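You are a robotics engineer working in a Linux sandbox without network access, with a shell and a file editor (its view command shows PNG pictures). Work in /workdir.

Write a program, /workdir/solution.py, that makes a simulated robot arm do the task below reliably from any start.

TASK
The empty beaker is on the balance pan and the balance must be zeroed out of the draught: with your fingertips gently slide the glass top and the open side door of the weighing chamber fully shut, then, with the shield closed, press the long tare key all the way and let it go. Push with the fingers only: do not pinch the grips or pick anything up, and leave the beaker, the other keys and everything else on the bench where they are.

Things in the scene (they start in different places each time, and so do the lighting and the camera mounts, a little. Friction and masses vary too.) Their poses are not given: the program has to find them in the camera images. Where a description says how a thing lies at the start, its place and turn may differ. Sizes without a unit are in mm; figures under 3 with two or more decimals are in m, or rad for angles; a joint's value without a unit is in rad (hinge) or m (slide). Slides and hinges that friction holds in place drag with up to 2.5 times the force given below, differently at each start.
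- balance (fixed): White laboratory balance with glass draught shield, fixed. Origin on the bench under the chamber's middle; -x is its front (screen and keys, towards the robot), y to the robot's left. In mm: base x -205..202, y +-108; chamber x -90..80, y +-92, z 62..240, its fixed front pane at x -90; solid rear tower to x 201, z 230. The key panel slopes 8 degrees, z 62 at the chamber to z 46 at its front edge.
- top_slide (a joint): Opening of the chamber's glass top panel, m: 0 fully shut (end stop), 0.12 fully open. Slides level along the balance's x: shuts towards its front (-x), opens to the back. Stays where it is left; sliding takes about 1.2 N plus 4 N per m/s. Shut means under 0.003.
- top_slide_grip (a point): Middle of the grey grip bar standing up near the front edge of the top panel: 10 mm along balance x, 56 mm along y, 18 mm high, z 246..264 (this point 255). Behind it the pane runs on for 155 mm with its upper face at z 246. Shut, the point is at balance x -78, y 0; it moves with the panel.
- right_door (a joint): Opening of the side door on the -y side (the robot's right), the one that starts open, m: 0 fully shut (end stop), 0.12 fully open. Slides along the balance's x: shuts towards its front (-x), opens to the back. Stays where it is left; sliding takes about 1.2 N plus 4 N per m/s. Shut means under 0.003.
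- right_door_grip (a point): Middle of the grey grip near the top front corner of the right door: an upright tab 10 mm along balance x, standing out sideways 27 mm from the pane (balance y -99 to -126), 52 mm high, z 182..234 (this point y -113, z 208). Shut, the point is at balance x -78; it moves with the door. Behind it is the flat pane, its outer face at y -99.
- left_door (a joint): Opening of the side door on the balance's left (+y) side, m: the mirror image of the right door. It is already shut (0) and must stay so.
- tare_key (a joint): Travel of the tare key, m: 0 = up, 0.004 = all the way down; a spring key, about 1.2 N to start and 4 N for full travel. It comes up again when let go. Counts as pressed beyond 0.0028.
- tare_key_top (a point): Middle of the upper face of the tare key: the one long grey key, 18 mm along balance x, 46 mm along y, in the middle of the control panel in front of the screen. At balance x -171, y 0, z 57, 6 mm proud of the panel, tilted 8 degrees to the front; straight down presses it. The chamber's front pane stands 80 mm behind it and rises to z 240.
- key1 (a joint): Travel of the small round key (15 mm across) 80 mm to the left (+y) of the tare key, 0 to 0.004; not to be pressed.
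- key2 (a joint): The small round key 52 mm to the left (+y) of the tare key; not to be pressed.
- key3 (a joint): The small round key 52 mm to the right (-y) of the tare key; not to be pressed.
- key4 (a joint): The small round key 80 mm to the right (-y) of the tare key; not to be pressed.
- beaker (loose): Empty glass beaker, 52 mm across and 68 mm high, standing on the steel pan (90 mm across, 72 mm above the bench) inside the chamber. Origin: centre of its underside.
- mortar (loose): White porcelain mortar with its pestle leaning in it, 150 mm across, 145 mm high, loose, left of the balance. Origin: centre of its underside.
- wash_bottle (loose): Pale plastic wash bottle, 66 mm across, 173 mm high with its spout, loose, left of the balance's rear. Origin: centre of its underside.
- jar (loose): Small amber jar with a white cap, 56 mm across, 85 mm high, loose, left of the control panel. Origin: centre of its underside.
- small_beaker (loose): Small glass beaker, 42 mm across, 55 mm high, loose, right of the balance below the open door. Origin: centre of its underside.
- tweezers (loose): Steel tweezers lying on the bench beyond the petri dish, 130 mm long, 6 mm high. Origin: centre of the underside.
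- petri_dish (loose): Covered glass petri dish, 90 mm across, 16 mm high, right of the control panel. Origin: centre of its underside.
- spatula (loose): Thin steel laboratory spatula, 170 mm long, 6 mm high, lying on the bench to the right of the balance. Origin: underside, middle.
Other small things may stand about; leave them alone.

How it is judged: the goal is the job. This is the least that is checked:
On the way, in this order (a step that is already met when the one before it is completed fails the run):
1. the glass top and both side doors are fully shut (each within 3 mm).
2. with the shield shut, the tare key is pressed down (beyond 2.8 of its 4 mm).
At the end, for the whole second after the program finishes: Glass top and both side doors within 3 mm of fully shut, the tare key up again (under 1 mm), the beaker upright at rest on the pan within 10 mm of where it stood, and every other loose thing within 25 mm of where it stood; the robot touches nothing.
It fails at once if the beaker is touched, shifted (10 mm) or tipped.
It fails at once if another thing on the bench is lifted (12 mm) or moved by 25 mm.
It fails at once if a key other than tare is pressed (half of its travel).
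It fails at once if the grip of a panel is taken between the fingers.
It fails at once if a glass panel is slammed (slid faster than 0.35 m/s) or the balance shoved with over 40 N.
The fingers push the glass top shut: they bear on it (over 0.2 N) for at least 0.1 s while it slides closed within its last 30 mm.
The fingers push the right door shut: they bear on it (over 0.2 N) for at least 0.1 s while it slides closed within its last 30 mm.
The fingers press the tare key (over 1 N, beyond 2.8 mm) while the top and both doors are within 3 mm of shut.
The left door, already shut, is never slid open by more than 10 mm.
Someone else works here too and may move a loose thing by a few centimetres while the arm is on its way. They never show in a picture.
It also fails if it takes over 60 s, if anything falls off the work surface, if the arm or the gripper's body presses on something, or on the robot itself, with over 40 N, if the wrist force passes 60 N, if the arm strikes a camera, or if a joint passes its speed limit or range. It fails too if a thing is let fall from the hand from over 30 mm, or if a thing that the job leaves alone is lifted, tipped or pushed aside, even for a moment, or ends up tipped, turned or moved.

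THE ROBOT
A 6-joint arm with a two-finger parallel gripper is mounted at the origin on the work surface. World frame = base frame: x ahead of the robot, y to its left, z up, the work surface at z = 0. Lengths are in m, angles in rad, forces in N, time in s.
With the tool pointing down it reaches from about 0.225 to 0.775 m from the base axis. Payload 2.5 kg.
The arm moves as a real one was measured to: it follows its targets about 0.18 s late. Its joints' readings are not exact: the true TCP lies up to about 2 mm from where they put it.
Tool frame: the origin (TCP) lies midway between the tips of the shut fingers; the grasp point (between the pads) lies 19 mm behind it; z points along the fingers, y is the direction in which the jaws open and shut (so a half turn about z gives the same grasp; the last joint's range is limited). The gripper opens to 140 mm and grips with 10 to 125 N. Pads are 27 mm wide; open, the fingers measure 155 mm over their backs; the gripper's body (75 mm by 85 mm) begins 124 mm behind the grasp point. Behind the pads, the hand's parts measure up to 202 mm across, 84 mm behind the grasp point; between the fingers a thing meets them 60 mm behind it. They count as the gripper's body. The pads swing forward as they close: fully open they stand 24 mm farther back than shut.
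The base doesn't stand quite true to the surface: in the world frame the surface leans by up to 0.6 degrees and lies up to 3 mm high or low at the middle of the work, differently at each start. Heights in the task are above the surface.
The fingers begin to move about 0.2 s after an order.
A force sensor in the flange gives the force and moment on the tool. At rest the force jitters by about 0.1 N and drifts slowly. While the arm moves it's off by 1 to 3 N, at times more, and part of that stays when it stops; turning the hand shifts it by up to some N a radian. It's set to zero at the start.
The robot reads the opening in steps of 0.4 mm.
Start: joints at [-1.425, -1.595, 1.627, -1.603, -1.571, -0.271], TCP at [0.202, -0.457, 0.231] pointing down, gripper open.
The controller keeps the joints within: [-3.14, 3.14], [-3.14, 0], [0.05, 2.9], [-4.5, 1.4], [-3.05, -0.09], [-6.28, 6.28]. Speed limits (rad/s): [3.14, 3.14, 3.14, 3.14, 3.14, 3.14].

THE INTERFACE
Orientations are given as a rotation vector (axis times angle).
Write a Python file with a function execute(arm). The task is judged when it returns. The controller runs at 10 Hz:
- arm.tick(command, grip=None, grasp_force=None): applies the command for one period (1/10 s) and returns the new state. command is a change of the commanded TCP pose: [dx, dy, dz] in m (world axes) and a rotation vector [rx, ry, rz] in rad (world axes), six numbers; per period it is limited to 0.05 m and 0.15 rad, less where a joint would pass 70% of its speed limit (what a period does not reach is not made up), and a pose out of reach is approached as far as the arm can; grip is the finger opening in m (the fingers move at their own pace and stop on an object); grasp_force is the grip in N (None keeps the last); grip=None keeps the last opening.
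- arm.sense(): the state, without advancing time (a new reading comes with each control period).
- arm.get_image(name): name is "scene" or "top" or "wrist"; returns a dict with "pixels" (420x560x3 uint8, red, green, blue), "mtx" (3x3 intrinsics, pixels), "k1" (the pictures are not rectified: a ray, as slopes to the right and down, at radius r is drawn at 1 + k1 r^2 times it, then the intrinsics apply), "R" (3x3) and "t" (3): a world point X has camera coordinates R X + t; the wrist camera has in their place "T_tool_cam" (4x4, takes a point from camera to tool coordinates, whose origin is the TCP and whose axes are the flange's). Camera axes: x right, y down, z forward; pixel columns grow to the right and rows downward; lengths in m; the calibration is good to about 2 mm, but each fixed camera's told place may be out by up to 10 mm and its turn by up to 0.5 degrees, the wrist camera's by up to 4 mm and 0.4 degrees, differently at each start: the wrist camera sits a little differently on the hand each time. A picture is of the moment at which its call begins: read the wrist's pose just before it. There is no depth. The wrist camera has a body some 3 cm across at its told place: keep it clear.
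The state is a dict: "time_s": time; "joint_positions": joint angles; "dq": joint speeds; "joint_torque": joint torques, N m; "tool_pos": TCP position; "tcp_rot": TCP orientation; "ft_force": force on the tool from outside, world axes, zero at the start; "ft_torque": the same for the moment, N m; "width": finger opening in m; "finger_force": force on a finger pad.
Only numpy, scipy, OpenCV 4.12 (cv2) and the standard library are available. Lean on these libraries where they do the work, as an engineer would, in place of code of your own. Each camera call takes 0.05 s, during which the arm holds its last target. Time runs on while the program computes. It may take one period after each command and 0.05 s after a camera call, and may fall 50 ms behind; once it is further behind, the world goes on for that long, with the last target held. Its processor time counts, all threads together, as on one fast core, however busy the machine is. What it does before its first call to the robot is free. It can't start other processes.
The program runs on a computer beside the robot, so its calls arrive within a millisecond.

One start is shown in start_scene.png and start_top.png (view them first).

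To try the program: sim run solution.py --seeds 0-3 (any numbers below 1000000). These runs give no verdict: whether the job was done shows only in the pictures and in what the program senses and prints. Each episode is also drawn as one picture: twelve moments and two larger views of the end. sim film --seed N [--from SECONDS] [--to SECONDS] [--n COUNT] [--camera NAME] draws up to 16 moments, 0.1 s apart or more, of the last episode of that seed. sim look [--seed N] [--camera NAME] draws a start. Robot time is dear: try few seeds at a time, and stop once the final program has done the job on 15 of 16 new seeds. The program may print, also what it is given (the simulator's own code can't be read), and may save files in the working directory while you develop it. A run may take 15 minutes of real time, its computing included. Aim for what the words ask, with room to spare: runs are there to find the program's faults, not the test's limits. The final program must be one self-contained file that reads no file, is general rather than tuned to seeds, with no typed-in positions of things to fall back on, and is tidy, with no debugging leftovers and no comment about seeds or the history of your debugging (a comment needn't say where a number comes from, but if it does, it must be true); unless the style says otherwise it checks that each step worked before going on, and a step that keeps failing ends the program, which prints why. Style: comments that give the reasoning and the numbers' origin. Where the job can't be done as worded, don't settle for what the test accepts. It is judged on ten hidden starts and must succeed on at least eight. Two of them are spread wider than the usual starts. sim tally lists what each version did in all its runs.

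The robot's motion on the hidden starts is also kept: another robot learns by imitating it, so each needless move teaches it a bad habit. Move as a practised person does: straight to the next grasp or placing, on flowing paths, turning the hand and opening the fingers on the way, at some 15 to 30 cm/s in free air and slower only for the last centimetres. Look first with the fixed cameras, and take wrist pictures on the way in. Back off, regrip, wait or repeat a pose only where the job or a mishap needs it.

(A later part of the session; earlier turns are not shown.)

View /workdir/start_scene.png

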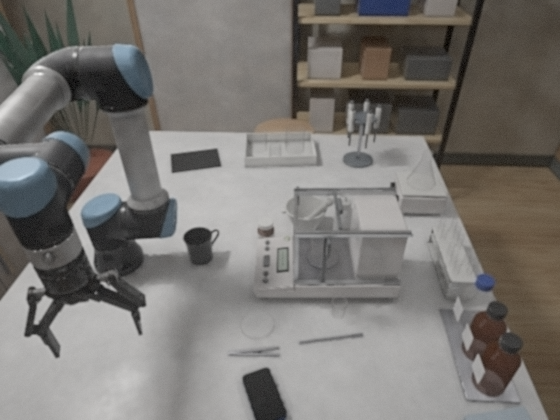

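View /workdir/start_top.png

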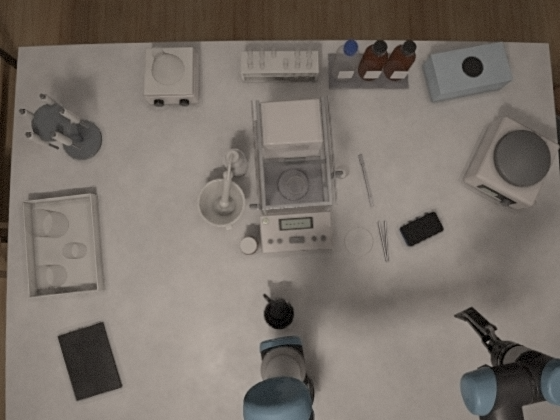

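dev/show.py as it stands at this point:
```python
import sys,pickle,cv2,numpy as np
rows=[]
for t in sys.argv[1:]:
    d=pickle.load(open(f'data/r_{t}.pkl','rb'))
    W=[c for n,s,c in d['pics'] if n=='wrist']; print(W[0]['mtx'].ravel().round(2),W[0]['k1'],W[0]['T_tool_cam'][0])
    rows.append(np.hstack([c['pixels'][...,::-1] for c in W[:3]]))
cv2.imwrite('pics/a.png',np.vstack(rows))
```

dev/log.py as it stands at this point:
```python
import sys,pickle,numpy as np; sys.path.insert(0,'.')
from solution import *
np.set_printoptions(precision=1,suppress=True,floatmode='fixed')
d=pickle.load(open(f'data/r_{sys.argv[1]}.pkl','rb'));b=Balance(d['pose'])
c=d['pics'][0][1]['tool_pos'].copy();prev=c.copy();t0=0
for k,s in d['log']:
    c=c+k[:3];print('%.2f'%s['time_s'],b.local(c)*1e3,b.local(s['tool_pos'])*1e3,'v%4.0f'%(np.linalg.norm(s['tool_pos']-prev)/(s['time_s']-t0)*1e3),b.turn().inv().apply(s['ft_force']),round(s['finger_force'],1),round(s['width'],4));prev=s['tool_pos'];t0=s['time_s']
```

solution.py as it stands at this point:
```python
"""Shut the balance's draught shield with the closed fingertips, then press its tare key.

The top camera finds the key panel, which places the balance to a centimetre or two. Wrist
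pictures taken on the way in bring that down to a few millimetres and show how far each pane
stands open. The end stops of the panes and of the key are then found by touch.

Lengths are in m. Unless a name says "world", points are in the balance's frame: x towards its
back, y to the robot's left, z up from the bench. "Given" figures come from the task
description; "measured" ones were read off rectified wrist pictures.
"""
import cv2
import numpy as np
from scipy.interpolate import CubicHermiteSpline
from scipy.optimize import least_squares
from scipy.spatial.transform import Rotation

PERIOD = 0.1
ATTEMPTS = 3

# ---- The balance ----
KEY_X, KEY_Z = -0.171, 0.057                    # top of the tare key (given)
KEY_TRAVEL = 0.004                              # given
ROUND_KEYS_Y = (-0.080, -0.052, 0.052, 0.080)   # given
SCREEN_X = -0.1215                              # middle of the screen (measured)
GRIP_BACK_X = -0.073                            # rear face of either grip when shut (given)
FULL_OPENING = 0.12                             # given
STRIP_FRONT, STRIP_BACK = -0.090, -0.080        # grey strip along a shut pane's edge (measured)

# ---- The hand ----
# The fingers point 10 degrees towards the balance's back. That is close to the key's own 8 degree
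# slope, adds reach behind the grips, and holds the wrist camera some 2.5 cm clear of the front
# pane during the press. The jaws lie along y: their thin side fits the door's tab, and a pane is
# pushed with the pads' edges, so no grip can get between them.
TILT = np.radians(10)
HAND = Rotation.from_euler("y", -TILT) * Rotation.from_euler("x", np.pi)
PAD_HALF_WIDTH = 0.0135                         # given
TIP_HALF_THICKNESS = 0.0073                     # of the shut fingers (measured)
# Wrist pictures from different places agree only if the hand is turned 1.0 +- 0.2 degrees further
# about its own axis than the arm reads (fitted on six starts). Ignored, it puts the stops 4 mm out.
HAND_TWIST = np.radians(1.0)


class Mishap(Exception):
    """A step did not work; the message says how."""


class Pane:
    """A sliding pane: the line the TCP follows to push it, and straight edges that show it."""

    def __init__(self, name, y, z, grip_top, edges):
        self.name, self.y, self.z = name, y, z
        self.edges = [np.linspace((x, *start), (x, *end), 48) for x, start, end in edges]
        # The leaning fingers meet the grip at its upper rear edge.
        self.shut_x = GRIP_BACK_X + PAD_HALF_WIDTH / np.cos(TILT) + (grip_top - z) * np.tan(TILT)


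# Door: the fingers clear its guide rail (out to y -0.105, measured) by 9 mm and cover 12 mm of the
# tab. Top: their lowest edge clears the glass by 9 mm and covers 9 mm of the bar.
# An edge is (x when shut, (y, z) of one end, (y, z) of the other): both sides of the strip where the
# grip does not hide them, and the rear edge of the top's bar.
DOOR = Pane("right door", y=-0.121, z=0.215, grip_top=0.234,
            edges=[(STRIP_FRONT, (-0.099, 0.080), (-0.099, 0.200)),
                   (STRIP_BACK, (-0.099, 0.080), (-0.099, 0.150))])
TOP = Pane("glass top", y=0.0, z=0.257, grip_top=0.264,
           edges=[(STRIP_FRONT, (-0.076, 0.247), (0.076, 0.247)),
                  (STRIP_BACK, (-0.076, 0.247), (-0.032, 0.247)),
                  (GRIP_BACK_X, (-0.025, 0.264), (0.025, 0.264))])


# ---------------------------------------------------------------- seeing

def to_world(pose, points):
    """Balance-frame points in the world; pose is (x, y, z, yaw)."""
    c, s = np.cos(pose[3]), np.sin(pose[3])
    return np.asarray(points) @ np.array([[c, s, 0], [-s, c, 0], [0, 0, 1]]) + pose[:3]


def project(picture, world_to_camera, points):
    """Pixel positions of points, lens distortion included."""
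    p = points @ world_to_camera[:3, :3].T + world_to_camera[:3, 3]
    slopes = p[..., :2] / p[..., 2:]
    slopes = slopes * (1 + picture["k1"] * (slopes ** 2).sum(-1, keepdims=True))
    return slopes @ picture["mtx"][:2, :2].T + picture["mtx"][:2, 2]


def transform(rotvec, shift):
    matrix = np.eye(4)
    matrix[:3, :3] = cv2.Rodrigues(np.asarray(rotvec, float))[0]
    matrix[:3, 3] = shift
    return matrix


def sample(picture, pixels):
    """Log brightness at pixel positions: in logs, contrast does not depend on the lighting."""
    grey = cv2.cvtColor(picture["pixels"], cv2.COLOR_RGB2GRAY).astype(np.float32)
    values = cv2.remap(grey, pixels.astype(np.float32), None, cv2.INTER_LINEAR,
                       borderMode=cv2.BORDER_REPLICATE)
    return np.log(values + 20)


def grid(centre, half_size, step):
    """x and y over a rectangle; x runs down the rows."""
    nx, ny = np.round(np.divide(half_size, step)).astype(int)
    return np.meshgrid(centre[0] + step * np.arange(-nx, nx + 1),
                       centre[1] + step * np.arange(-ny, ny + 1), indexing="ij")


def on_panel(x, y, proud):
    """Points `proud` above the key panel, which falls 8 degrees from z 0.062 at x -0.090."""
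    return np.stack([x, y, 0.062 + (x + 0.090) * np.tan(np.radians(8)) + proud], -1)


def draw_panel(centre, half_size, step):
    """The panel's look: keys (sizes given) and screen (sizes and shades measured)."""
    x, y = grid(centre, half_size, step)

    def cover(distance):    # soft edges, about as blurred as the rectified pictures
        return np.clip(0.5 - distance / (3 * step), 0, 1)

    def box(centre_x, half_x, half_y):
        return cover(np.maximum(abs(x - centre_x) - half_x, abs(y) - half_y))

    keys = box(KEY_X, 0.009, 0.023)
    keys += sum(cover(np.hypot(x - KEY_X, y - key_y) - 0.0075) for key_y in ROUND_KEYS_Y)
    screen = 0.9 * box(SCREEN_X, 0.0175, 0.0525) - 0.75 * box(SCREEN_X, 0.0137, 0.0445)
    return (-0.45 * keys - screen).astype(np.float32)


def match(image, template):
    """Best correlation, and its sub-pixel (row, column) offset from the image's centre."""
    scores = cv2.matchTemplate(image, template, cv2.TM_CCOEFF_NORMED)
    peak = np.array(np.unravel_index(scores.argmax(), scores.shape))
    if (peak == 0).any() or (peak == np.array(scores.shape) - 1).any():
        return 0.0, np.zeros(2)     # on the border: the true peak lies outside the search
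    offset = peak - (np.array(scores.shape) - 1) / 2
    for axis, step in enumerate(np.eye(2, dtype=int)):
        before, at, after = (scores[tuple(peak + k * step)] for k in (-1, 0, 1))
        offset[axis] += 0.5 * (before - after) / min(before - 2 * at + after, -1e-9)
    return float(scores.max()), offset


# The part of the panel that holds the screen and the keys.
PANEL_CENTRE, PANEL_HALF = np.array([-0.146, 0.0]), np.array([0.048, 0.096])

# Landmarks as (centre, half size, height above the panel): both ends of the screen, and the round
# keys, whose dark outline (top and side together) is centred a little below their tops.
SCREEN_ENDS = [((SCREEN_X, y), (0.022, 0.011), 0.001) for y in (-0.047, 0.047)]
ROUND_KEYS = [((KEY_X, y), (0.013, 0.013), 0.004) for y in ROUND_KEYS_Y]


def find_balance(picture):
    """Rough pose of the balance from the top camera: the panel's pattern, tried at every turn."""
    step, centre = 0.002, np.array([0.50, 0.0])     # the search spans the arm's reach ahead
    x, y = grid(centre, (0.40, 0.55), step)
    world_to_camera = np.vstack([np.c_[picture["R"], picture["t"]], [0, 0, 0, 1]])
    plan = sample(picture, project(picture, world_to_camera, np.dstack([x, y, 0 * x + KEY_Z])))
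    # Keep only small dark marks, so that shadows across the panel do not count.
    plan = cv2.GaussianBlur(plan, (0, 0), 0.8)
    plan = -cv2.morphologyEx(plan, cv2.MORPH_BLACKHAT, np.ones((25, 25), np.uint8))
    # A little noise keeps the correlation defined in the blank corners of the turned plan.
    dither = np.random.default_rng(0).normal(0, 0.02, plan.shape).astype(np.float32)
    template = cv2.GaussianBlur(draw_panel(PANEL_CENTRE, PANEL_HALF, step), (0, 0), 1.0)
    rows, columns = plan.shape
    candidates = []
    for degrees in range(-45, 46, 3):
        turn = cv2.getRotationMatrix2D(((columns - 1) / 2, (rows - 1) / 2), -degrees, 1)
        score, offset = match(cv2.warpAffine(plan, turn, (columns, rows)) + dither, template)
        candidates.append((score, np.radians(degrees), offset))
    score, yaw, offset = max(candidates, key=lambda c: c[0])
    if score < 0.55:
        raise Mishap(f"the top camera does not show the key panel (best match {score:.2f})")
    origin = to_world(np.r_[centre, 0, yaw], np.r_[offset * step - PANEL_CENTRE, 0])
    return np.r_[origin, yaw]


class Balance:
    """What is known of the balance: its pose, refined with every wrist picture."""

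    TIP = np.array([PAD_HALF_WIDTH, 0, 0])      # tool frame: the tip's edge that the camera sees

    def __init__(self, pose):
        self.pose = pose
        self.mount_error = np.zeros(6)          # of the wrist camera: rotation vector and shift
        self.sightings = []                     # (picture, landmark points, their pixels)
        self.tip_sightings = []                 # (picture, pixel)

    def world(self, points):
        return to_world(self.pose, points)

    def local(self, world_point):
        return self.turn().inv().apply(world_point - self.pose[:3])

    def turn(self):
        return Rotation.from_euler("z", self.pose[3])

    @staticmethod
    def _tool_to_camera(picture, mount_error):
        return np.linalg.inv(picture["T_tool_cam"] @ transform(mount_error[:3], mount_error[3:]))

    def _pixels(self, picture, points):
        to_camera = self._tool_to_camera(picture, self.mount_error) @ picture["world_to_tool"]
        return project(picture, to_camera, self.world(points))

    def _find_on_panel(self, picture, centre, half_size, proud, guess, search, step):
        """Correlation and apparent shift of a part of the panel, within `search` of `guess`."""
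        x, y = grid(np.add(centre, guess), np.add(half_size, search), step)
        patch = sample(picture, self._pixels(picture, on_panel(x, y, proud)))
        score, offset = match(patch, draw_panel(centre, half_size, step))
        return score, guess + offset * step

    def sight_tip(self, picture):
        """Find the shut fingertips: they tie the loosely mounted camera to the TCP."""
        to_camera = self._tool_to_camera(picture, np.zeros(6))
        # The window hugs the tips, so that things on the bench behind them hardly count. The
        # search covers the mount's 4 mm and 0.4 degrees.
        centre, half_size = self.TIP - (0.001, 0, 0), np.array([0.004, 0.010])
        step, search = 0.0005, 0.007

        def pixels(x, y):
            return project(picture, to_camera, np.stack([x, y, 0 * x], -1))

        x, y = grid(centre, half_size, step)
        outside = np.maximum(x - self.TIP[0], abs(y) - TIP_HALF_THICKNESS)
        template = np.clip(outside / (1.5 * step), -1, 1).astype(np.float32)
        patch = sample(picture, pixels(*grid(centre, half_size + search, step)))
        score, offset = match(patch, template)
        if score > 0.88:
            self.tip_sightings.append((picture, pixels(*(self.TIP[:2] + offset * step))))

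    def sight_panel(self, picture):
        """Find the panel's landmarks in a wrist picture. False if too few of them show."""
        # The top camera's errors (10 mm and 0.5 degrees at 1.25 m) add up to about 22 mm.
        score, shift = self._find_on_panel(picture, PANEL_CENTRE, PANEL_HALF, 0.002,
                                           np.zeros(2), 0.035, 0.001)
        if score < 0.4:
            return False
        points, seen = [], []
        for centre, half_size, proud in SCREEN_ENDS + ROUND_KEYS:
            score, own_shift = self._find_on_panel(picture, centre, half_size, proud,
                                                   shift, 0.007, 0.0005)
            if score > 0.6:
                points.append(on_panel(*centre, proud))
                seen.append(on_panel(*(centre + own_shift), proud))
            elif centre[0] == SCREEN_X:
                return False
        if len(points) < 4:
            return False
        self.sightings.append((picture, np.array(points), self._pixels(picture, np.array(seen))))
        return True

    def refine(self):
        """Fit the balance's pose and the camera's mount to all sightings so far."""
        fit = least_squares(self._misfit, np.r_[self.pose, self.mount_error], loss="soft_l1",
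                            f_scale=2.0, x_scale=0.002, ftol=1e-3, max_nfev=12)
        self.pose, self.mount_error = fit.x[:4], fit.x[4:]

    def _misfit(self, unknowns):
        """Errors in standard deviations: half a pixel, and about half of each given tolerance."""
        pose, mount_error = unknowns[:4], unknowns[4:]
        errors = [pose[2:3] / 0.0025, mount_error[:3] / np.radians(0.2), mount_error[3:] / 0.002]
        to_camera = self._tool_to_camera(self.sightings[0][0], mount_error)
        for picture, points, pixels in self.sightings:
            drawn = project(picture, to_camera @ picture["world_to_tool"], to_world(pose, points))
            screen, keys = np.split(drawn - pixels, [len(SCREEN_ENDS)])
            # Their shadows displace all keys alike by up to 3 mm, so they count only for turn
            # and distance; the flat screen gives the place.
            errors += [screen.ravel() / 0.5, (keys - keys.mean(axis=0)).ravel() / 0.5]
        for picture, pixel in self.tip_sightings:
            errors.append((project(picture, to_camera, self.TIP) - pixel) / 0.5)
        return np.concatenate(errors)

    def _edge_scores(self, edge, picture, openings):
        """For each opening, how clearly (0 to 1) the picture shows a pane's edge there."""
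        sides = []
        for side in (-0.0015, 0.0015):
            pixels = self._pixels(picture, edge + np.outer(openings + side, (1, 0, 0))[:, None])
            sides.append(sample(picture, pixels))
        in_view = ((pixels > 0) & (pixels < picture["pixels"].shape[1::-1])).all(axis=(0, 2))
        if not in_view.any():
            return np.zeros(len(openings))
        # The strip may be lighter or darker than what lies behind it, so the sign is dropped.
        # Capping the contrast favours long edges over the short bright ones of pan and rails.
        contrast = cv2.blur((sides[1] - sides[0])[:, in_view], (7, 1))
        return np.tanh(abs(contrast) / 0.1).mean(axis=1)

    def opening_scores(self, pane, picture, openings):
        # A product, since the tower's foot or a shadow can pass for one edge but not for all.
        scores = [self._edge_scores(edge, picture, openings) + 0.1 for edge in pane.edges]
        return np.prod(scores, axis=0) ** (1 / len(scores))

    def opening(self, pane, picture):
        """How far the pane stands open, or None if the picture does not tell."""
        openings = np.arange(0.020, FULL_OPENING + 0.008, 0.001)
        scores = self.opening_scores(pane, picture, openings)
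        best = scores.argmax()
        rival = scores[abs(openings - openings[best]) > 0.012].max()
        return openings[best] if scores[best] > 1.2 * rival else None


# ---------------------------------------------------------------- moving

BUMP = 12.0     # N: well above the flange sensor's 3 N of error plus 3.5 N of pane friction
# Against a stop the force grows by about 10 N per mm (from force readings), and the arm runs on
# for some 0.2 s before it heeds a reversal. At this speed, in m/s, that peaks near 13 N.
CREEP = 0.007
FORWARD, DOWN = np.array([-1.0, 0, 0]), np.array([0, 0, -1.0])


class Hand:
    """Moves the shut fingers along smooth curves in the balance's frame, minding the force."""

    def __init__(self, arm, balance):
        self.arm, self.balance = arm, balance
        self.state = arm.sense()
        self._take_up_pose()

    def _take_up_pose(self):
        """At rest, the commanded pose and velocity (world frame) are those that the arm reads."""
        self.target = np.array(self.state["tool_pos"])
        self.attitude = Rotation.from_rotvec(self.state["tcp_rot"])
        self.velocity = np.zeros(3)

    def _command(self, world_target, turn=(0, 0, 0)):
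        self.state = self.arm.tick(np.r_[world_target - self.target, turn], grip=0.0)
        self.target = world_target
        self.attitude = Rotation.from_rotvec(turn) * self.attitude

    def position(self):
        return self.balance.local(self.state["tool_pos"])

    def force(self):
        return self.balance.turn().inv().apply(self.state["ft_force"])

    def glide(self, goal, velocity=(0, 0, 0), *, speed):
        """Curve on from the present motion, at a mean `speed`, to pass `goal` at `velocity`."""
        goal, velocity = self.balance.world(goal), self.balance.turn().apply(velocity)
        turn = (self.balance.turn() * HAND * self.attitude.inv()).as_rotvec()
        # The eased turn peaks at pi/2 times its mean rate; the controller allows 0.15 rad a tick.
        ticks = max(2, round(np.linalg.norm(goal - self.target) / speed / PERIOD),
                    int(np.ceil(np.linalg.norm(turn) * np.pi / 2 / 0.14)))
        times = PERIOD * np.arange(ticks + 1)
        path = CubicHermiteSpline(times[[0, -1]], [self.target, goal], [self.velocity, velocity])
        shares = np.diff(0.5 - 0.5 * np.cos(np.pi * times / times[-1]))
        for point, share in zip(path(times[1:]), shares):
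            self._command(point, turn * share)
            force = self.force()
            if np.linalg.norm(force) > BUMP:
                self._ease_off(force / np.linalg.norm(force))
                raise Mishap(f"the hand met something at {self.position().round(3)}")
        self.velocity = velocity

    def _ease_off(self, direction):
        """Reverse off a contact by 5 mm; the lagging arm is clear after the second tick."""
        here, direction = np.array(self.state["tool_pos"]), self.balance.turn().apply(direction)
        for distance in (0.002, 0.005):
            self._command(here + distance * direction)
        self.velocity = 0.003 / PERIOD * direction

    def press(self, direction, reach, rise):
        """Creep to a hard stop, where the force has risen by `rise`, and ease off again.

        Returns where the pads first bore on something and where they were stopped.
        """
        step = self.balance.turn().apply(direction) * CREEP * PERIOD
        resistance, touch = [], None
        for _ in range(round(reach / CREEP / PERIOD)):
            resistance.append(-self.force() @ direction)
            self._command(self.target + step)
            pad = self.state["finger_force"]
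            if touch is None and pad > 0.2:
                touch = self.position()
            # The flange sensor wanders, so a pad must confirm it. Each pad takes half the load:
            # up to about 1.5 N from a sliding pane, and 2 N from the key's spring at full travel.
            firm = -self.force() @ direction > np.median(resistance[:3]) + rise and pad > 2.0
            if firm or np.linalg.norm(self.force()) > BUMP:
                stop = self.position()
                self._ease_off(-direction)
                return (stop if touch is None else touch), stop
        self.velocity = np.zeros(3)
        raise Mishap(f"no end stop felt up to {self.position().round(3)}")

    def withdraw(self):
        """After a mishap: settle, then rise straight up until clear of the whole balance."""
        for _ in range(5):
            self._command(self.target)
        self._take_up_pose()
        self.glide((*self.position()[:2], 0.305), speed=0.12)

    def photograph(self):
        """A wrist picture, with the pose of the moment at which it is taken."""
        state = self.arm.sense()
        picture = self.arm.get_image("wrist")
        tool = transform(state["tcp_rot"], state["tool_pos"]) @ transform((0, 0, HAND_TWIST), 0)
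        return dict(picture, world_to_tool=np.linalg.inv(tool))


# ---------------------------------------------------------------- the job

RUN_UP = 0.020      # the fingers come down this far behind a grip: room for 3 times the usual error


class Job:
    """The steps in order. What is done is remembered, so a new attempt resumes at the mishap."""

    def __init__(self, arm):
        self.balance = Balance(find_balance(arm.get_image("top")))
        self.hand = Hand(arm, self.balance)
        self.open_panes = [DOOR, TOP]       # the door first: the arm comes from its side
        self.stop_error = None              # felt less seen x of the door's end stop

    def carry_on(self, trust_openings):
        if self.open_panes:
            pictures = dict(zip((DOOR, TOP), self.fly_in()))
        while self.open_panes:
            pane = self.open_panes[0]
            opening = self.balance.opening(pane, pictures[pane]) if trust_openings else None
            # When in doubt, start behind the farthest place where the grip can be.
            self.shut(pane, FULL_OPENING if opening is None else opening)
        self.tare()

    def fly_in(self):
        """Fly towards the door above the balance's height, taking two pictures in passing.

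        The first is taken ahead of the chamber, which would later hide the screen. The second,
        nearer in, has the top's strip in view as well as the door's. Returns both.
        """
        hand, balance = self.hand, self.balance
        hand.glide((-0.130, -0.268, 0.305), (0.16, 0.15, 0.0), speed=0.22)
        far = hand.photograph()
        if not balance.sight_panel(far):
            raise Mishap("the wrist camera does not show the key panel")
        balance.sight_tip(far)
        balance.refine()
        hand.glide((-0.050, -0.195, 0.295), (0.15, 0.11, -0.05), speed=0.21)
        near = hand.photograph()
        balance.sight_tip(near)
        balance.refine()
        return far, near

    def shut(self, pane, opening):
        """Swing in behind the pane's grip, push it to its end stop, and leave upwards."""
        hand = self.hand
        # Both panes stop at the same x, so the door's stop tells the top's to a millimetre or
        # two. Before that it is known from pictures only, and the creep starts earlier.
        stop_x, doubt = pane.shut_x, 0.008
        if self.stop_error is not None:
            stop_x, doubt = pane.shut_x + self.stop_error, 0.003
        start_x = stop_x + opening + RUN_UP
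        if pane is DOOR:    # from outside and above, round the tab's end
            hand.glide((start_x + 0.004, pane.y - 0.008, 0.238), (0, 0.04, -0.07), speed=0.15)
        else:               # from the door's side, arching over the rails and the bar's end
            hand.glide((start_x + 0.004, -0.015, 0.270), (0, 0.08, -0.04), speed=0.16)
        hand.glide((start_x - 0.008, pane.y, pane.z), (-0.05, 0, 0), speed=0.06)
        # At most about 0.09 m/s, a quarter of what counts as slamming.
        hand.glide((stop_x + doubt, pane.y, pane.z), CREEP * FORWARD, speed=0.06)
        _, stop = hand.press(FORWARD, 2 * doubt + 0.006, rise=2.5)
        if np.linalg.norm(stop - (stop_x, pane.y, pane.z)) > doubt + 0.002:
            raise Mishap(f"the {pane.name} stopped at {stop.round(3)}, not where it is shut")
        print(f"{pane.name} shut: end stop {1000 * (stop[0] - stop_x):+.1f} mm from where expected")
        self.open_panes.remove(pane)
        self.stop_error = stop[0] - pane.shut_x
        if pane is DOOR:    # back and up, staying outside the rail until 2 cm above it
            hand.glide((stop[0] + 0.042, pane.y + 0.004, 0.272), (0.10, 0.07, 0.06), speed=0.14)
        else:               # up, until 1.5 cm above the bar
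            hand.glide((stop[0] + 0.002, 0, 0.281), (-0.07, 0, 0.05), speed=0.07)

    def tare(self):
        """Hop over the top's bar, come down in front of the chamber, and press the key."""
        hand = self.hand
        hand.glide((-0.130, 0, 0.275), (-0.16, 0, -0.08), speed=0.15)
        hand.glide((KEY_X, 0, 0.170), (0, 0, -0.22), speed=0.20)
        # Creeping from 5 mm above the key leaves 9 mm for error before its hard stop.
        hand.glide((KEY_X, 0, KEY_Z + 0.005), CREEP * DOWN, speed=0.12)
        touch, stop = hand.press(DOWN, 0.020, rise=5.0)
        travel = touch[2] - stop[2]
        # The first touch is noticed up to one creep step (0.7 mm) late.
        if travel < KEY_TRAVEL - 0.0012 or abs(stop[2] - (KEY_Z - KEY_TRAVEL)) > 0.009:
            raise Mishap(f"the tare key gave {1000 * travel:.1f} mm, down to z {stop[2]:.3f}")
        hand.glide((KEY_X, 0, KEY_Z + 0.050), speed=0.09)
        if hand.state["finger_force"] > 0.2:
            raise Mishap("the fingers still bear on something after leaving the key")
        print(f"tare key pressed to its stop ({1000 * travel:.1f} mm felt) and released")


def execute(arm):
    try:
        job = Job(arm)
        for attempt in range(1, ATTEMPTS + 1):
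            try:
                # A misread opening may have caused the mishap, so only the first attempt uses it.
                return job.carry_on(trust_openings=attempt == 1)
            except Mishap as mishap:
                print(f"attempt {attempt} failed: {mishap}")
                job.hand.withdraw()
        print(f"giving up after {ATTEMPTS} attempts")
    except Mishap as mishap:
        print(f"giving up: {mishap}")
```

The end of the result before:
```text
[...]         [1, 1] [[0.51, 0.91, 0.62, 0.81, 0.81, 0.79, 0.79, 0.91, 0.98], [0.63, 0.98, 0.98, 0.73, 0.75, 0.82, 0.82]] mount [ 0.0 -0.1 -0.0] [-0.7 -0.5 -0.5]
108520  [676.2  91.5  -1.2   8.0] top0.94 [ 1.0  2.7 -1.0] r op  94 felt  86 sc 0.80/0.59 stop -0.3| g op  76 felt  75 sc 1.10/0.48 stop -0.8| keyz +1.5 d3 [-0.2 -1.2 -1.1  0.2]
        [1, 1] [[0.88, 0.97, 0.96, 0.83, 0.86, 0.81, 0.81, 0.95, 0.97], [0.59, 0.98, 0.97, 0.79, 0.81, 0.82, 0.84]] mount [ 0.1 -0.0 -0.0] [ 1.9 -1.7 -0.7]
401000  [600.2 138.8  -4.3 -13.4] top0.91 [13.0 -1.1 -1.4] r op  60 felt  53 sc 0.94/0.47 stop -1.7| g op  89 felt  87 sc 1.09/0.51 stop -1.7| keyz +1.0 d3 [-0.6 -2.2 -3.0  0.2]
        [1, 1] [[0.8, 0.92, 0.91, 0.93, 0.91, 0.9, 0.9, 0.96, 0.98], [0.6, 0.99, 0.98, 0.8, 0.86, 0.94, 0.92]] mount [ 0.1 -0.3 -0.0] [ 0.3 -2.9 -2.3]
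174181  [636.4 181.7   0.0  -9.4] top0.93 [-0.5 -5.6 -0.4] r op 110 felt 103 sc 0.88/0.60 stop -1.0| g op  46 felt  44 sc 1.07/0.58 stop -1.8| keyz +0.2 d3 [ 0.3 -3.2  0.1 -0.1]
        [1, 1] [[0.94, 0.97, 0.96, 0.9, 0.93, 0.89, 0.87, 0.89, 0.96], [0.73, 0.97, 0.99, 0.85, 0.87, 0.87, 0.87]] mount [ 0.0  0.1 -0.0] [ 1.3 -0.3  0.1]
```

```bash
cd /workdir; python3 dev/show.py 383465 9675 108520 >/dev/null; sim film --seed 9 --from 3 --to 15 --n 16 --camera wrist; python3 dev/log.py 401000 | awk 'NR>50' | awk -F'[][]' '{split($6,a," "); if (a[1]^2+a[3]^2>30) print}'
```

View /workdir/pics/a.png

```text
picture: /workdir/pics/part_0_9.png
6.81 [ -59.1 -121.0  215.0] [ -57.5 -120.9  215.1] v   5 [ 7.8  2.3 -4.0] 3.2 -0.0
6.91 [ -55.5 -120.9  215.1] [ -57.6 -120.9  215.1] v   1 [10.9  2.5 -5.8] 4.4 -0.0
11.01 [-61.6  -0.0 257.0] [-59.7   0.1 257.1] v   3 [10.7  2.1 -4.5] 4.3 -0.0
11.11 [-57.7   0.1 257.1] [-59.7   0.0 257.1] v   1 [12.4  2.5 -5.6] 5.2 -0.0
14.81 [-171.0   -0.0   52.9] [-170.5    0.0   54.5] v   6 [ 1.6 -0.1  5.3] 1.9 0.0
14.91 [-171.0   -0.0   52.2] [-170.4    0.1   54.1] v   5 [-3.8 -1.8 15.9] 7.6 0.0
15.01 [-170.4    0.1   56.1] [-170.3    0.1   54.0] v   1 [-6.7 -3.2 20.5] 10.0 0.0
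```

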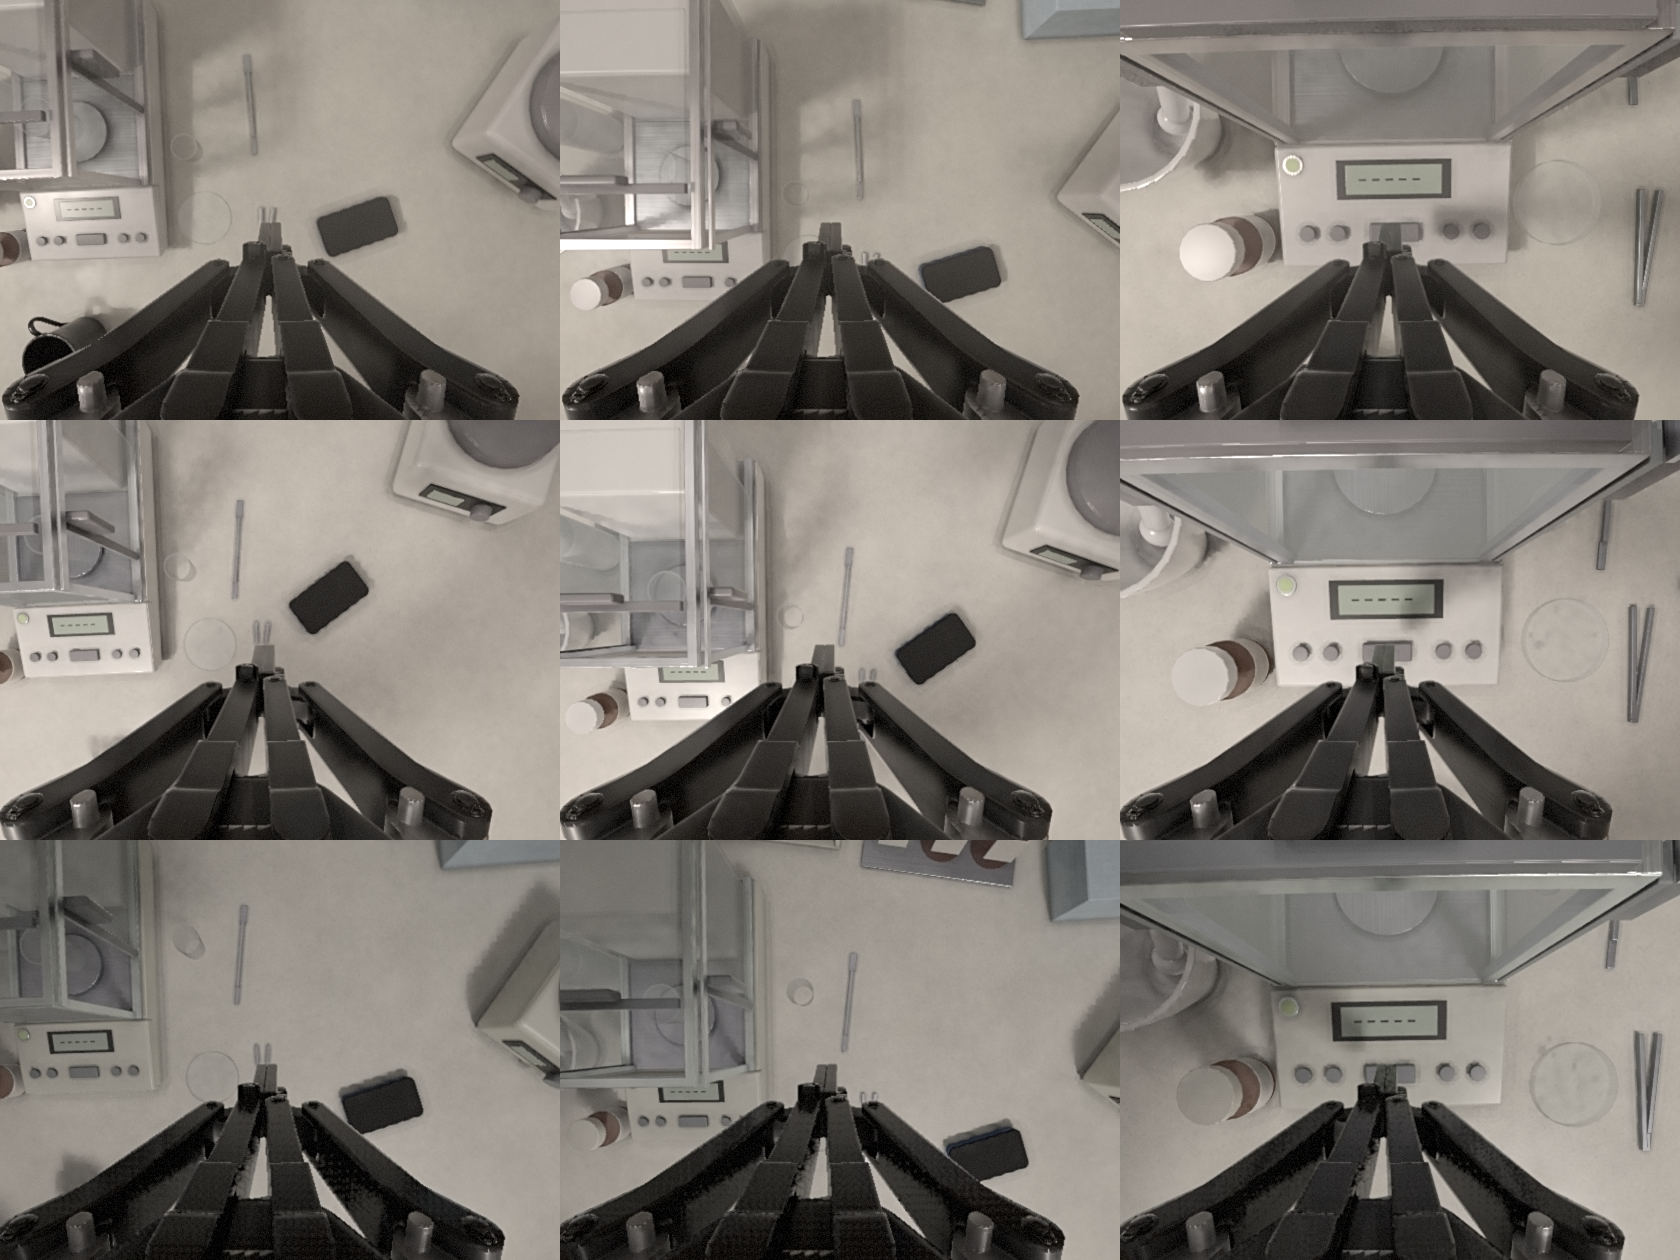

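```bash
cd /workdir; python3 - <<'E'
s=open('solution.py').read()
def rep(a,b):
    global s
    assert s.count(a)==1,a
    s=s.replace(a,b)
rep('''def match(image''','''def dark_marks(image, step):
    """Keep only what is dark and under 5 cm across, so that shadows and sheen hardly count."""
    size = 2 * round(0.025 / step) + 1
    return -cv2.morphologyEx(cv2.GaussianBlur(image, (0, 0), 0.8), cv2.MORPH_BLACKHAT,
                             np.ones((size, size), np.uint8))


def match(image''')
rep('''    # Keep only small dark marks, so that shadows across the panel do not count.
    plan = cv2.GaussianBlur(plan, (0, 0), 0.8)
    plan = -cv2.morphologyEx(plan, cv2.MORPH_BLACKHAT, np.ones((25, 25), np.uint8))
''','''    plan = dark_marks(plan, step)
''')
i=s.index('    def _find_on_panel');j=s.index('    def sight_tip')
s=s[:i]+'''    def _rectify(self, picture, centre, half_size, proud, step):
        """A part of the key panel as seen from straight above, going by the present pose."""
        points = on_panel(*grid(centre, half_size, step), proud)
        return sample(picture, self._pixels(picture, points))

'''+s[j:]
i=s.index('    def sight_panel');j=s.index('    def refine')
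s=s[:i]+'''    def _sight_marks(self, picture, marks, guess):
        """Points and pixels of those landmarks that show within 7 mm of their guessed shift."""
        step, points, seen = 0.0005, [], []
        for centre, half_size, proud in marks:
            patch = self._rectify(picture, centre + guess, np.add(half_size, 0.007), proud, step)
            score, offset = match(patch, draw_panel(centre, half_size, step))
            if score > 0.65:
                points.append(on_panel(*centre, proud))
                seen.append(on_panel(*(centre + guess + offset * step), proud))
        return np.reshape(points, (-1, 3)), self._pixels(picture, np.reshape(seen, (-1, 3)))

    def sight_panel(self, picture):
        """Find the panel's landmarks in a wrist picture. False if too few of them show."""
        # The top camera's errors (10 mm and 0.5 degrees at 1.25 m) add up to about 21 mm.
        step, search = 0.001, 0.030
        patch = dark_marks(self._rectify(picture, PANEL_CENTRE, PANEL_HALF + search, 0.002, step),
                           step)
        template = draw_panel(PANEL_CENTRE, PANEL_HALF, step)
        # Glare can wash out the glossy screen; then the row of keys has to do alone.
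        keys_only = template * (grid(PANEL_CENTRE, PANEL_HALF, step)[0] < KEY_X + 0.015)
        for pattern in (template, keys_only):
            guess = match(patch, pattern)[1] * step
            screen = self._sight_marks(picture, SCREEN_ENDS, guess)
            keys = self._sight_marks(picture, ROUND_KEYS, guess)
            if len(screen[0]) + len(keys[0]) >= 4:
                self.sightings.append((picture, screen, keys))
                return True
        return False

'''+s[j:]
i=s.index('        for picture, points, pixels in self.sightings');j=s.index('        for picture, pixel in self.tip')
s=s[:i]+'''        for picture, *groups in self.sightings:
            view = to_camera @ picture["world_to_tool"]
            screen, keys = (project(picture, view, to_world(pose, points)) - pixels
                            for points, pixels in groups)
            # Their shadows displace all keys alike by up to 3 mm (2 pixels), so they count mainly
            # for turn and distance, and the flat screen for the place.
            shared = keys.mean(axis=0)
            errors += [screen.ravel() / 0.5, (keys - shared).ravel() / 0.5, shared / 1.5]
'''+s[j:]
rep("# (picture, landmark points, their pixels)","# (picture, screen, keys): each (points, pixels)")
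rep("def carry_on(self, trust_openings):","def carry_on(self, retries):")
rep("self.fly_in()))","self.fly_in(retries)))")
rep('''            opening = self.balance.opening(pane, pictures[pane]) if trust_openings else None
            # When in doubt, start behind the farthest place where the grip can be.
''','''            # When in doubt, start behind the farthest place where the grip can be. A mishap
            # is such a doubt, since a misread opening may have caused it.
            opening = None if retries else self.balance.opening(pane, pictures[pane])
''')
rep("def fly_in(self):","def fly_in(self, retries):")
rep('''        hand.glide((-0.130, -0.268, 0.305), (0.16, 0.15, 0.0), speed=0.22)
''','''        # A new attempt looks from elsewhere, so that the same glare is not met again.
        viewpoint = np.array([-0.130, -0.268, 0.305]) + retries * np.array([-0.030, 0.045, 0])
        hand.glide(viewpoint, (0.16, 0.15, 0.0), speed=0.22)
''')
rep('''        for attempt in range(1, ATTEMPTS + 1):
            try:
                # A misread opening may have caused the mishap, so only the first attempt uses it.
                return job.carry_on(trust_openings=attempt == 1)
            except Mishap as mishap:
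                print(f"attempt {attempt} failed: {mishap}")''','''        for retries in range(ATTEMPTS):
            try:
                return job.carry_on(retries)
            except Mishap as mishap:
                print(f"attempt {retries + 1} failed: {mishap}")''')
rep('''# Against a stop the force grows by about 10 N per mm (from force readings), and the arm runs on
# for some 0.2 s before it heeds a reversal. At this speed, in m/s, that peaks near 13 N.''','''# Against a stop the force grows by 10 to 15 N per mm, and the arm runs on for a tick before it
# heeds a reversal. At this speed, in m/s, the force was seen to peak at 8 to 21 N of the 40 allowed.''')
rep('''    """What is known of the balance: its pose, refined with every wrist picture."""''','''    """What is known of the balance: its pose, refined with wrist pictures."""''')
open('solution.py','w').write(s)
E
cat > dev/glare.py <<'E'
import sys,pickle,glob,os,time; sys.path.insert(0,'.')
from solution import *
np.set_printoptions(precision=1,suppress=True,floatmode='fixed',linewidth=200)
for f in sorted(glob.glob('data/r_*'),key=os.path.getmtime):
    d=pickle.load(open(f,'rb'));p0=find_balance(d['pics'][0][2])
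    p=[dict(c,world_to_tool=np.linalg.inv(transform(s['tcp_rot'],s['tool_pos'])@transform((0,0,HAND_TWIST),0))) for n,s,c in d['pics'] if n=='wrist'][0]
    b=Balance(p0.copy());t=time.process_time();ok=b.sight_panel(p);b.sight_tip(p);b.refine();t=time.process_time()-t
    q=dict(p,pixels=p['pixels'].copy())
    poly=b._pixels(p,on_panel(np.array([-.1,-.1,-.143,-.143]),np.array([-.057,.057,.057,-.057]),0)).round().astype('i4')
    u=b._pixels(p,on_panel(-.15,0.,0)).astype(int)
    cv2.fillPoly(q['pixels'],[poly],[min(255,int(v)+10) for v in p['pixels'][u[1],u[0]]])
    c=Balance(p0.copy());ok2=c.sight_panel(q)
    if ok2: c.sight_tip(q);c.refine()
    far=[]
    for dx,dy in ((.02,.0),(-.02,0),(0,.02),(0,-.02)):
        e=Balance(b.pose+[dx,dy,0,.035]);far.append(int(e.sight_panel(p)) and (e.sight_tip(p),e.refine(),round(np.linalg.norm((e.pose-b.pose)[:2])*1e3,1))[2].item())
    print(f,ok,len(b.sightings[0][1][0]),len(b.sightings[0][2][0]),'%.3f'%t,ok2,(c.pose-b.pose)[:3]*1e3,far)
E
python3 dev/glare.py; python3 dev/an.py 13 | grep -v '^  ' | cut -c1-170
```

```text
data/r_256280.pkl True 2 4 0.040 True [ 1.3 -3.1  0.3] [3.2, 4.4, 0.7, 0.4]
data/r_49290.pkl True 2 4 0.034 True [ 0.8 -4.5  0.4] [0.1, 0.1, 0.2, 1.3]
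data/r_192985.pkl True 2 4 0.036 True [ 0.9 -3.4  0.7] [3.8, 5.0, 2.0, 3.2]
data/r_444835.pkl True 2 4 0.037 True [ 2.6 -1.9  0.5] [2.9, 4.8, 0.1, 2.6]
data/r_319921.pkl True 2 4 0.033 True [ 0.9 -2.5  0.4] [2.5, 4.1, 2.6, 1.6]
data/r_250291.pkl True 2 4 0.036 True [ 1.7 -4.4  0.2] [0.2, 3.7, 0.1, 0.1]
data/r_19233.pkl True 2 4 0.030 True [ 1.5 -2.5  0.1] [3.0, 4.2, 0.1, 2.0]
data/r_222684.pkl True 2 4 0.035 True [ 0.3 -2.8  0.3] [0.5, 0.5, 0.5, 0.5]
data/r_9675.pkl True 2 4 0.034 True [ 2.0 -3.5  0.5] [3.6, 1.0, 0.0, 1.7]
data/r_383465.pkl True 1 4 0.035 True [ 2.0 -4.3  0.0] [3.5, 0.3, 3.9, 0.1]
data/r_108520.pkl True 2 4 0.033 True [ 2.8 -2.2  0.5] [2.9, 4.7, 4.2, 1.8]
data/r_401000.pkl True 2 4 0.032 True [ 1.0 -2.7  1.1] [3.5, 3.9, 0.1, 0.1]
data/r_174181.pkl True 2 4 0.030 True [ 0.7 -2.0  0.3] [3.1, 4.3, 0.8, 1.4]
256280  [682.3  26.6  -1.1   2.4] top0.92 [-1.0  6.8 -0.6] r op  95 felt  92 sc 1.10/0.68 stop -1.6| g op  64 felt  62 sc 1.07/0.63 stop -1.4| keyz -1.3 d3 [ 1.9 -3.2 -2.
49290   [707.8  24.6  -0.8 -11.9] top0.96 [-8.0 -3.4  0.1] r op  85 felt  79 sc 1.08/0.60 stop -1.7| g op  78 felt  73 sc 1.07/0.63 stop -1.5| keyz +0.4 d3 [-0.6 -1.0 -4.
192985  [645.7 -49.1   2.7 -13.4] top0.94 [-5.8  0.8  1.6] r op 105 felt 102 sc 1.08/0.61 stop -0.2| g op  78 felt  76 sc 0.95/0.59 stop +1.1| keyz +0.2 d3 [ 1.4 -1.8 -3.
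444835  [657.2 214.6  -0.7  13.1] top0.94 [  6.7 -12.1   1.1] r op  82 felt  76 sc 1.04/0.56 stop +1.4| g op  51 felt  43 sc 0.90/0.65 stop +2.4| keyz +1.1 d3 [ 2.3 -1.5 
319921  [688.1 108.8  -1.4 -11.9] top0.93 [4.9 0.7 0.1] r op  92 felt  86 sc 1.06/0.49 stop +3.4| g op  80 felt  71 sc 1.02/0.54 stop +3.8| keyz +4.6 d3 [ 2.3 -3.1 -0.5 -
250291  [625.0 169.4   0.9  -6.4] top0.93 [ 0.9 -4.2 -0.4] r op  67 felt  66 sc 1.08/0.62 stop -0.3| g op  98 felt  97 sc 0.88/0.67 stop -0.5| keyz +0.6 d3 [ 0.4  1.7 -3.
19233   [ 609.1 -108.2    1.1   -3.4] top0.92 [ 1.7  5.1 -0.4] r op  66 felt  63 sc 1.04/0.51 stop +1.4| g op 112 felt 105 sc 0.91/0.72 stop +2.2| keyz +1.9 d3 [ 1.5 -4.2
222684  [570.8 210.1   0.3  -7.8] top0.89 [-0.2 -1.8 -1.8] r op  47 felt  44 sc 0.98/0.63 stop +1.7| g op  71 felt  69 sc 0.80/0.62 stop +1.7| keyz +2.2 d3 [ 2.6 -1.9  0.
9675    [661.3 -48.9  -0.5  -9.8] top0.94 [ 0.3 -3.6 -0.8] r op  63 felt  60 sc 1.08/0.68 stop +1.1| g op  56 felt  54 sc 0.79/0.66 stop +2.0| keyz +2.3 d3 [ 1.4 -2.4 -2.
383465  [611.8  28.4  -0.7   7.9] top0.94 [-8.3 -5.5 -1.1] r op 110 felt 104 sc 1.03/0.54 stop -0.6| g op  55 felt  53 sc 0.97/0.54 stop -0.2| keyz +1.3 d3 [ 0.2 -2.1 -3.
108520  [676.3  91.5  -1.3   8.0] top0.94 [ 1.1  2.8 -1.0] r op  94 felt  86 sc 0.81/0.59 stop -0.4| g op  76 felt  75 sc 1.10/0.48 stop -0.9| keyz +1.6 d3 [-0.2 -1.2 -1.
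401000  [600.2 138.8  -4.4 -13.4] top0.91 [13.1 -1.1 -1.4] r op  60 felt  53 sc 0.93/0.47 stop -1.8| g op  89 felt  87 sc 1.09/0.51 stop -1.8| keyz +1.1 d3 [-0.5 -2.2 -3.
174181  [636.4 181.7  -0.0  -9.4] top0.93 [-0.5 -5.6 -0.4] r op 110 felt 103 sc 0.88/0.60 stop -1.1| g op  46 felt  44 sc 1.07/0.58 stop -1.8| keyz +0.3 d3 [ 0.3 -3.1  0.
```

```bash
cd /workdir; python3 - <<'E'
s=open('solution.py').read()
a='''        fit = least_squares(self._misfit, np.r_[self.pose, self.mount_error], loss="soft_l1",
                            f_scale=2.0, x_scale=0.002, ftol=1e-3, max_nfev=12)
'''
assert a in s
s=s.replace(a,'''        fit = least_squares(self._misfit, np.r_[self.pose, self.mount_error], x_scale=0.002,
                            ftol=1e-4)
''')
open('solution.py','w').write(s)
E
python3 dev/glare.py | cut -c14-
cat > dev/cal2.py <<'E'
import sys,pickle,glob,os; sys.path.insert(0,'.')
from solution import *
np.set_printoptions(precision=2,suppress=True,floatmode='fixed',linewidth=200)
B=[]
for f in sorted(glob.glob('data/r_*'),key=os.path.getmtime):
    d=pickle.load(open(f,'rb'));b=Balance(find_balance(d['pics'][0][2]))
    P=[dict(c,world_to_tool=np.linalg.inv(transform(s['tcp_rot'],s['tool_pos'])@transform((0,0,HAND_TWIST),0))) for n,s,c in d['pics'] if n=='wrist']
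    b.sight_panel(P[0]);b.sight_tip(P[0]);b.sight_tip(P[1]);b.refine();b.sight_panel(P[-1]);b.refine()
    b.kz=min(s['tool_pos'][2] for _,s in d['log']); b.s0=b.sightings;B.append(b)
def res(u):
    g=u[:4];r=[]
    for i,b in enumerate(B):
        b.sightings=[(p,(s[0]*[1,1+g[2],1]+[0,0,g[0]],s[1]),(k[0]+[g[3],0,g[1]],k[1])) for p,s,k in b.s0]
        v=u[4+10*i:14+10*i];r+=[b._misfit(v),[(b.kz-.0535-v[2])/.001]]
    return np.concatenate(r)
u0=np.r_[np.zeros(4),np.concatenate([np.r_[b.pose,b.mount_error] for b in B])]
r=least_squares(res,u0,x_scale=.002);print('screen dz, key dz, screen scale, key dx',r.x[:4]*1e3,r.cost,len(r.fun))
M=r.x[4:].reshape(-1,10);print(np.degrees(M[:,4:7]).mean(0),M[:,7:].mean(0)*1e3,M[:,2].mean()*1e3)
for i,b in enumerate(B):
    c=Balance(b.pose.copy());c.sightings=b.s0[:1];c.tip_sightings=b.tip_sightings;c.refine();print((c.pose-M[i,:4])*1e3)
E
python3 dev/cal2.py
```

```text
.pkl True 2 4 0.030 True [ 1.3 -3.2  0.3] [0.1, 0.1, 0.2, 0.1]
pkl True 2 4 0.025 True [ 0.8 -4.6  0.5] [0.1, 0.1, 0.1, 0.1]
.pkl True 2 4 0.026 True [ 1.8 -5.0  0.4] [0.1, 0.1, 0.2, 0.1]
.pkl True 2 4 0.027 True [ 2.7 -2.2  0.5] [0.2, 0.1, 0.1, 0.2]
.pkl True 2 4 0.032 True [ 0.9 -2.5  0.5] [0.1, 0.1, 0.1, 0.1]
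.pkl True 2 4 0.024 True [ 1.7 -4.4  0.2] [0.0, 0.1, 0.1, 0.1]
pkl True 2 4 0.026 True [ 1.5 -2.5  0.1] [0.1, 0.1, 0.1, 0.1]
.pkl True 2 4 0.031 True [ 0.8 -3.1  0.3] [0.0, 0.0, 0.1, 0.0]
kl True 2 4 0.028 True [ 1.9 -3.5  0.5] [0.0, 0.0, 0.0, 0.0]
.pkl True 1 4 0.029 True [ 2.1 -4.3  0.1] [0.1, 0.1, 0.1, 0.1]
.pkl True 2 4 0.034 True [ 2.8 -2.3  0.6] [0.0, 0.1, 0.0, 0.0]
.pkl True 2 4 0.029 True [ 0.9 -2.7  0.9] [0.0, 0.0, 0.1, 0.0]
.pkl True 2 4 0.031 True [ 0.7 -2.0  0.3] [0.1, 0.1, 0.1, 0.1]
screen dz, key dz, screen scale, key dx [ -0.15  -4.32 -18.28   1.54] 95.73005346281462 514
[0.11 0.12 0.10] [ 0.42 -0.98  0.06] 0.23589111011431943
[-1.42  2.94  1.33 -0.53]
[1.03 0.85 0.49 5.78]
[-0.97  1.38  0.38  7.54]
[-1.87  1.47 -0.81  7.72]
[-1.93  2.98 -3.46  3.97]
[-0.08 -1.85  0.27 -0.86]
[-1.01  3.97 -1.73  4.77]
[-2.16  1.72 -1.95  8.24]
[-1.04  2.24 -1.43  9.75]
[ 0.18  1.95 -0.38 -6.78]
[ 0.62  1.21 -1.23 -3.35]
[ 0.85  1.81 -0.11 -3.97]
[ 0.17  2.92 -0.52  0.95]
```

```bash
cd /workdir; python3 - <<'E'
s=open('solution.py').read()
def rep(a,b):
    global s
    assert s.count(a)==1,a
    s=s.replace(a,b)
rep("0.0175, 0.0525","0.0175, 0.0516");rep("0.0137, 0.0445","0.0137, 0.0437")
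rep("(0.013, 0.013), 0.004)","(0.013, 0.013), 0.0)")
rep("whose dark outline (top and side together) is centred a little below their tops.","whose dark outline (top, side and shadow together) was measured to centre on their foot.")
rep("Their shadows displace all keys alike by up to 3 mm (2 pixels), so they count mainly\n            # for turn and distance, and the flat screen for the place.","The lighting displaces all keys' outlines alike by a pixel or two, so they count\n            # mainly for turn and distance, and the flat screen for the place.")
open('solution.py','w').write(s)
E
python3 dev/glare.py | cut -c14-; python3 dev/cal2.py;  python3 dev/an.py 13 | grep -v '^  ' | cut -c60-200
```

```text
.pkl True 2 4 0.031 True [ 1.0 -0.3  0.0] [0.1, 0.1, 0.1, 0.1]
pkl True 2 4 0.026 True [ 1.2 -1.9  0.2] [0.1, 0.1, 0.1, 0.1]
.pkl True 2 4 0.029 True [ 2.3 -2.1  0.0] [0.3, 0.2, 0.2, 0.2]
.pkl True 2 4 0.027 True [2.1 0.4 0.2] [0.1, 0.2, 0.1, 0.1]
.pkl True 2 4 0.027 True [1.4 0.3 0.1] [0.1, 0.1, 0.1, 0.1]
.pkl True 2 4 0.027 True [ 1.9 -1.4 -0.1] [0.1, 0.2, 0.0, 0.0]
pkl True 2 4 0.027 True [ 1.6  0.3 -0.2] [0.1, 0.1, 0.1, 0.1]
.pkl True 2 4 0.028 True [ 0.9 -0.0 -0.1] [0.0, 0.0, 0.0, 0.0]
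kl True 2 4 0.029 True [ 2.4 -0.7  0.2] [0.1, 0.1, 0.1, 0.2]
.pkl True 1 4 0.029 True [ 1.5 -1.6  0.1] [0.1, 0.1, 0.1, 0.1]
.pkl True 2 4 0.028 True [2.4 0.5 0.2] [0.0, 0.0, 0.0, 0.1]
.pkl True 2 4 0.031 True [1.5 0.1 0.6] [0.1, 0.1, 0.1, 0.0]
.pkl True 2 4 0.027 True [1.1 0.6 0.1] [0.1, 0.1, 0.1, 0.1]
screen dz, key dz, screen scale, key dx [-0.17 -0.39 -0.11  1.55] 96.97839916043003 514
[0.11 0.12 0.10] [ 0.41 -0.98  0.06] 0.23589111434729104
[-1.32  0.83  2.68 -1.24]
[ 0.61 -1.20  1.91  5.07]
[-1.50 -0.75  1.84  6.74]
[-1.48 -0.50  0.60  7.07]
[-2.42  0.88 -2.07  3.15]
[-0.32 -4.01  1.70 -1.46]
[-1.25  1.90 -0.31  4.19]
[-2.45 -0.41 -0.54  7.43]
[-1.47  0.14  0.04  9.10]
[ 0.51 -0.12  0.73 -7.96]
[ 0.82 -0.86  0.17 -3.88]
[ 0.29 -0.22  1.27 -4.63]
[-0.24  0.89  0.89  0.23]
r op  94 felt  92 sc 1.10/0.68 stop -1.5| g op  64 felt  62 sc 1.05/0.66 stop -1.4| keyz -2.7 d3 [ 1.5 -0.8 -1.6  0.1]
r op  84 felt  79 sc 1.08/0.59 stop -1.7| g op  77 felt  73 sc 1.06/0.57 stop -1.6| keyz -1.0 d3 [-0.6  1.2 -3.2 -0.3]
r op 103 felt 102 sc 1.08/0.62 stop -0.2| g op  76 felt  76 sc 0.91/0.56 stop +1.0| keyz -1.2 d3 [ 1.6  0.7 -2.4 -0.4]
1] r op  81 felt  76 sc 1.04/0.54 stop +1.5| g op  50 felt  43 sc 0.88/0.59 stop +2.5| keyz -0.2 d3 [ 1.6  0.5 -0.6 -0.4]
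r op  91 felt  86 sc 1.07/0.49 stop +3.5| g op  80 felt  71 sc 1.03/0.57 stop +3.9| keyz +3.2 d3 [ 2.4 -0.9  0.3 -0.2]
r op  66 felt  66 sc 1.08/0.62 stop -0.3| g op  97 felt  97 sc 0.86/0.67 stop -0.4| keyz -0.9 d3 [ 0.4  4.0 -2.8  0.1]
.4] r op  65 felt  63 sc 1.04/0.51 stop +1.6| g op 111 felt 105 sc 0.88/0.73 stop +2.2| keyz +0.5 d3 [ 1.4 -1.9  1.0 -0.2]
r op  47 felt  44 sc 0.99/0.67 stop +1.7| g op  69 felt  69 sc 0.80/0.59 stop +1.7| keyz +0.8 d3 [ 2.6  0.4  1.0 -0.4]
r op  63 felt  60 sc 1.08/0.59 stop +1.2| g op  56 felt  54 sc 0.79/0.67 stop +2.0| keyz +0.9 d3 [ 1.5 -0.1 -1.5 -0.5]
r op 109 felt 104 sc 1.04/0.57 stop -0.6| g op  54 felt  53 sc 0.99/0.55 stop -0.2| keyz +0.2 d3 [-0.5  0.1 -2.1  0.5]
r op  93 felt  86 sc 0.81/0.59 stop -0.3| g op  76 felt  75 sc 1.10/0.49 stop -0.9| keyz +0.3 d3 [-0.7  0.9 -0.3  0.2]
r op  59 felt  53 sc 0.95/0.49 stop -1.7| g op  89 felt  87 sc 1.09/0.55 stop -1.7| keyz -0.7 d3 [-0.2  0.2 -1.7  0.3]
r op 109 felt 103 sc 0.88/0.60 stop -1.0| g op  46 felt  44 sc 1.07/0.59 stop -1.8| keyz -1.1 d3 [ 0.4 -1.0  0.9 -0.0]
```

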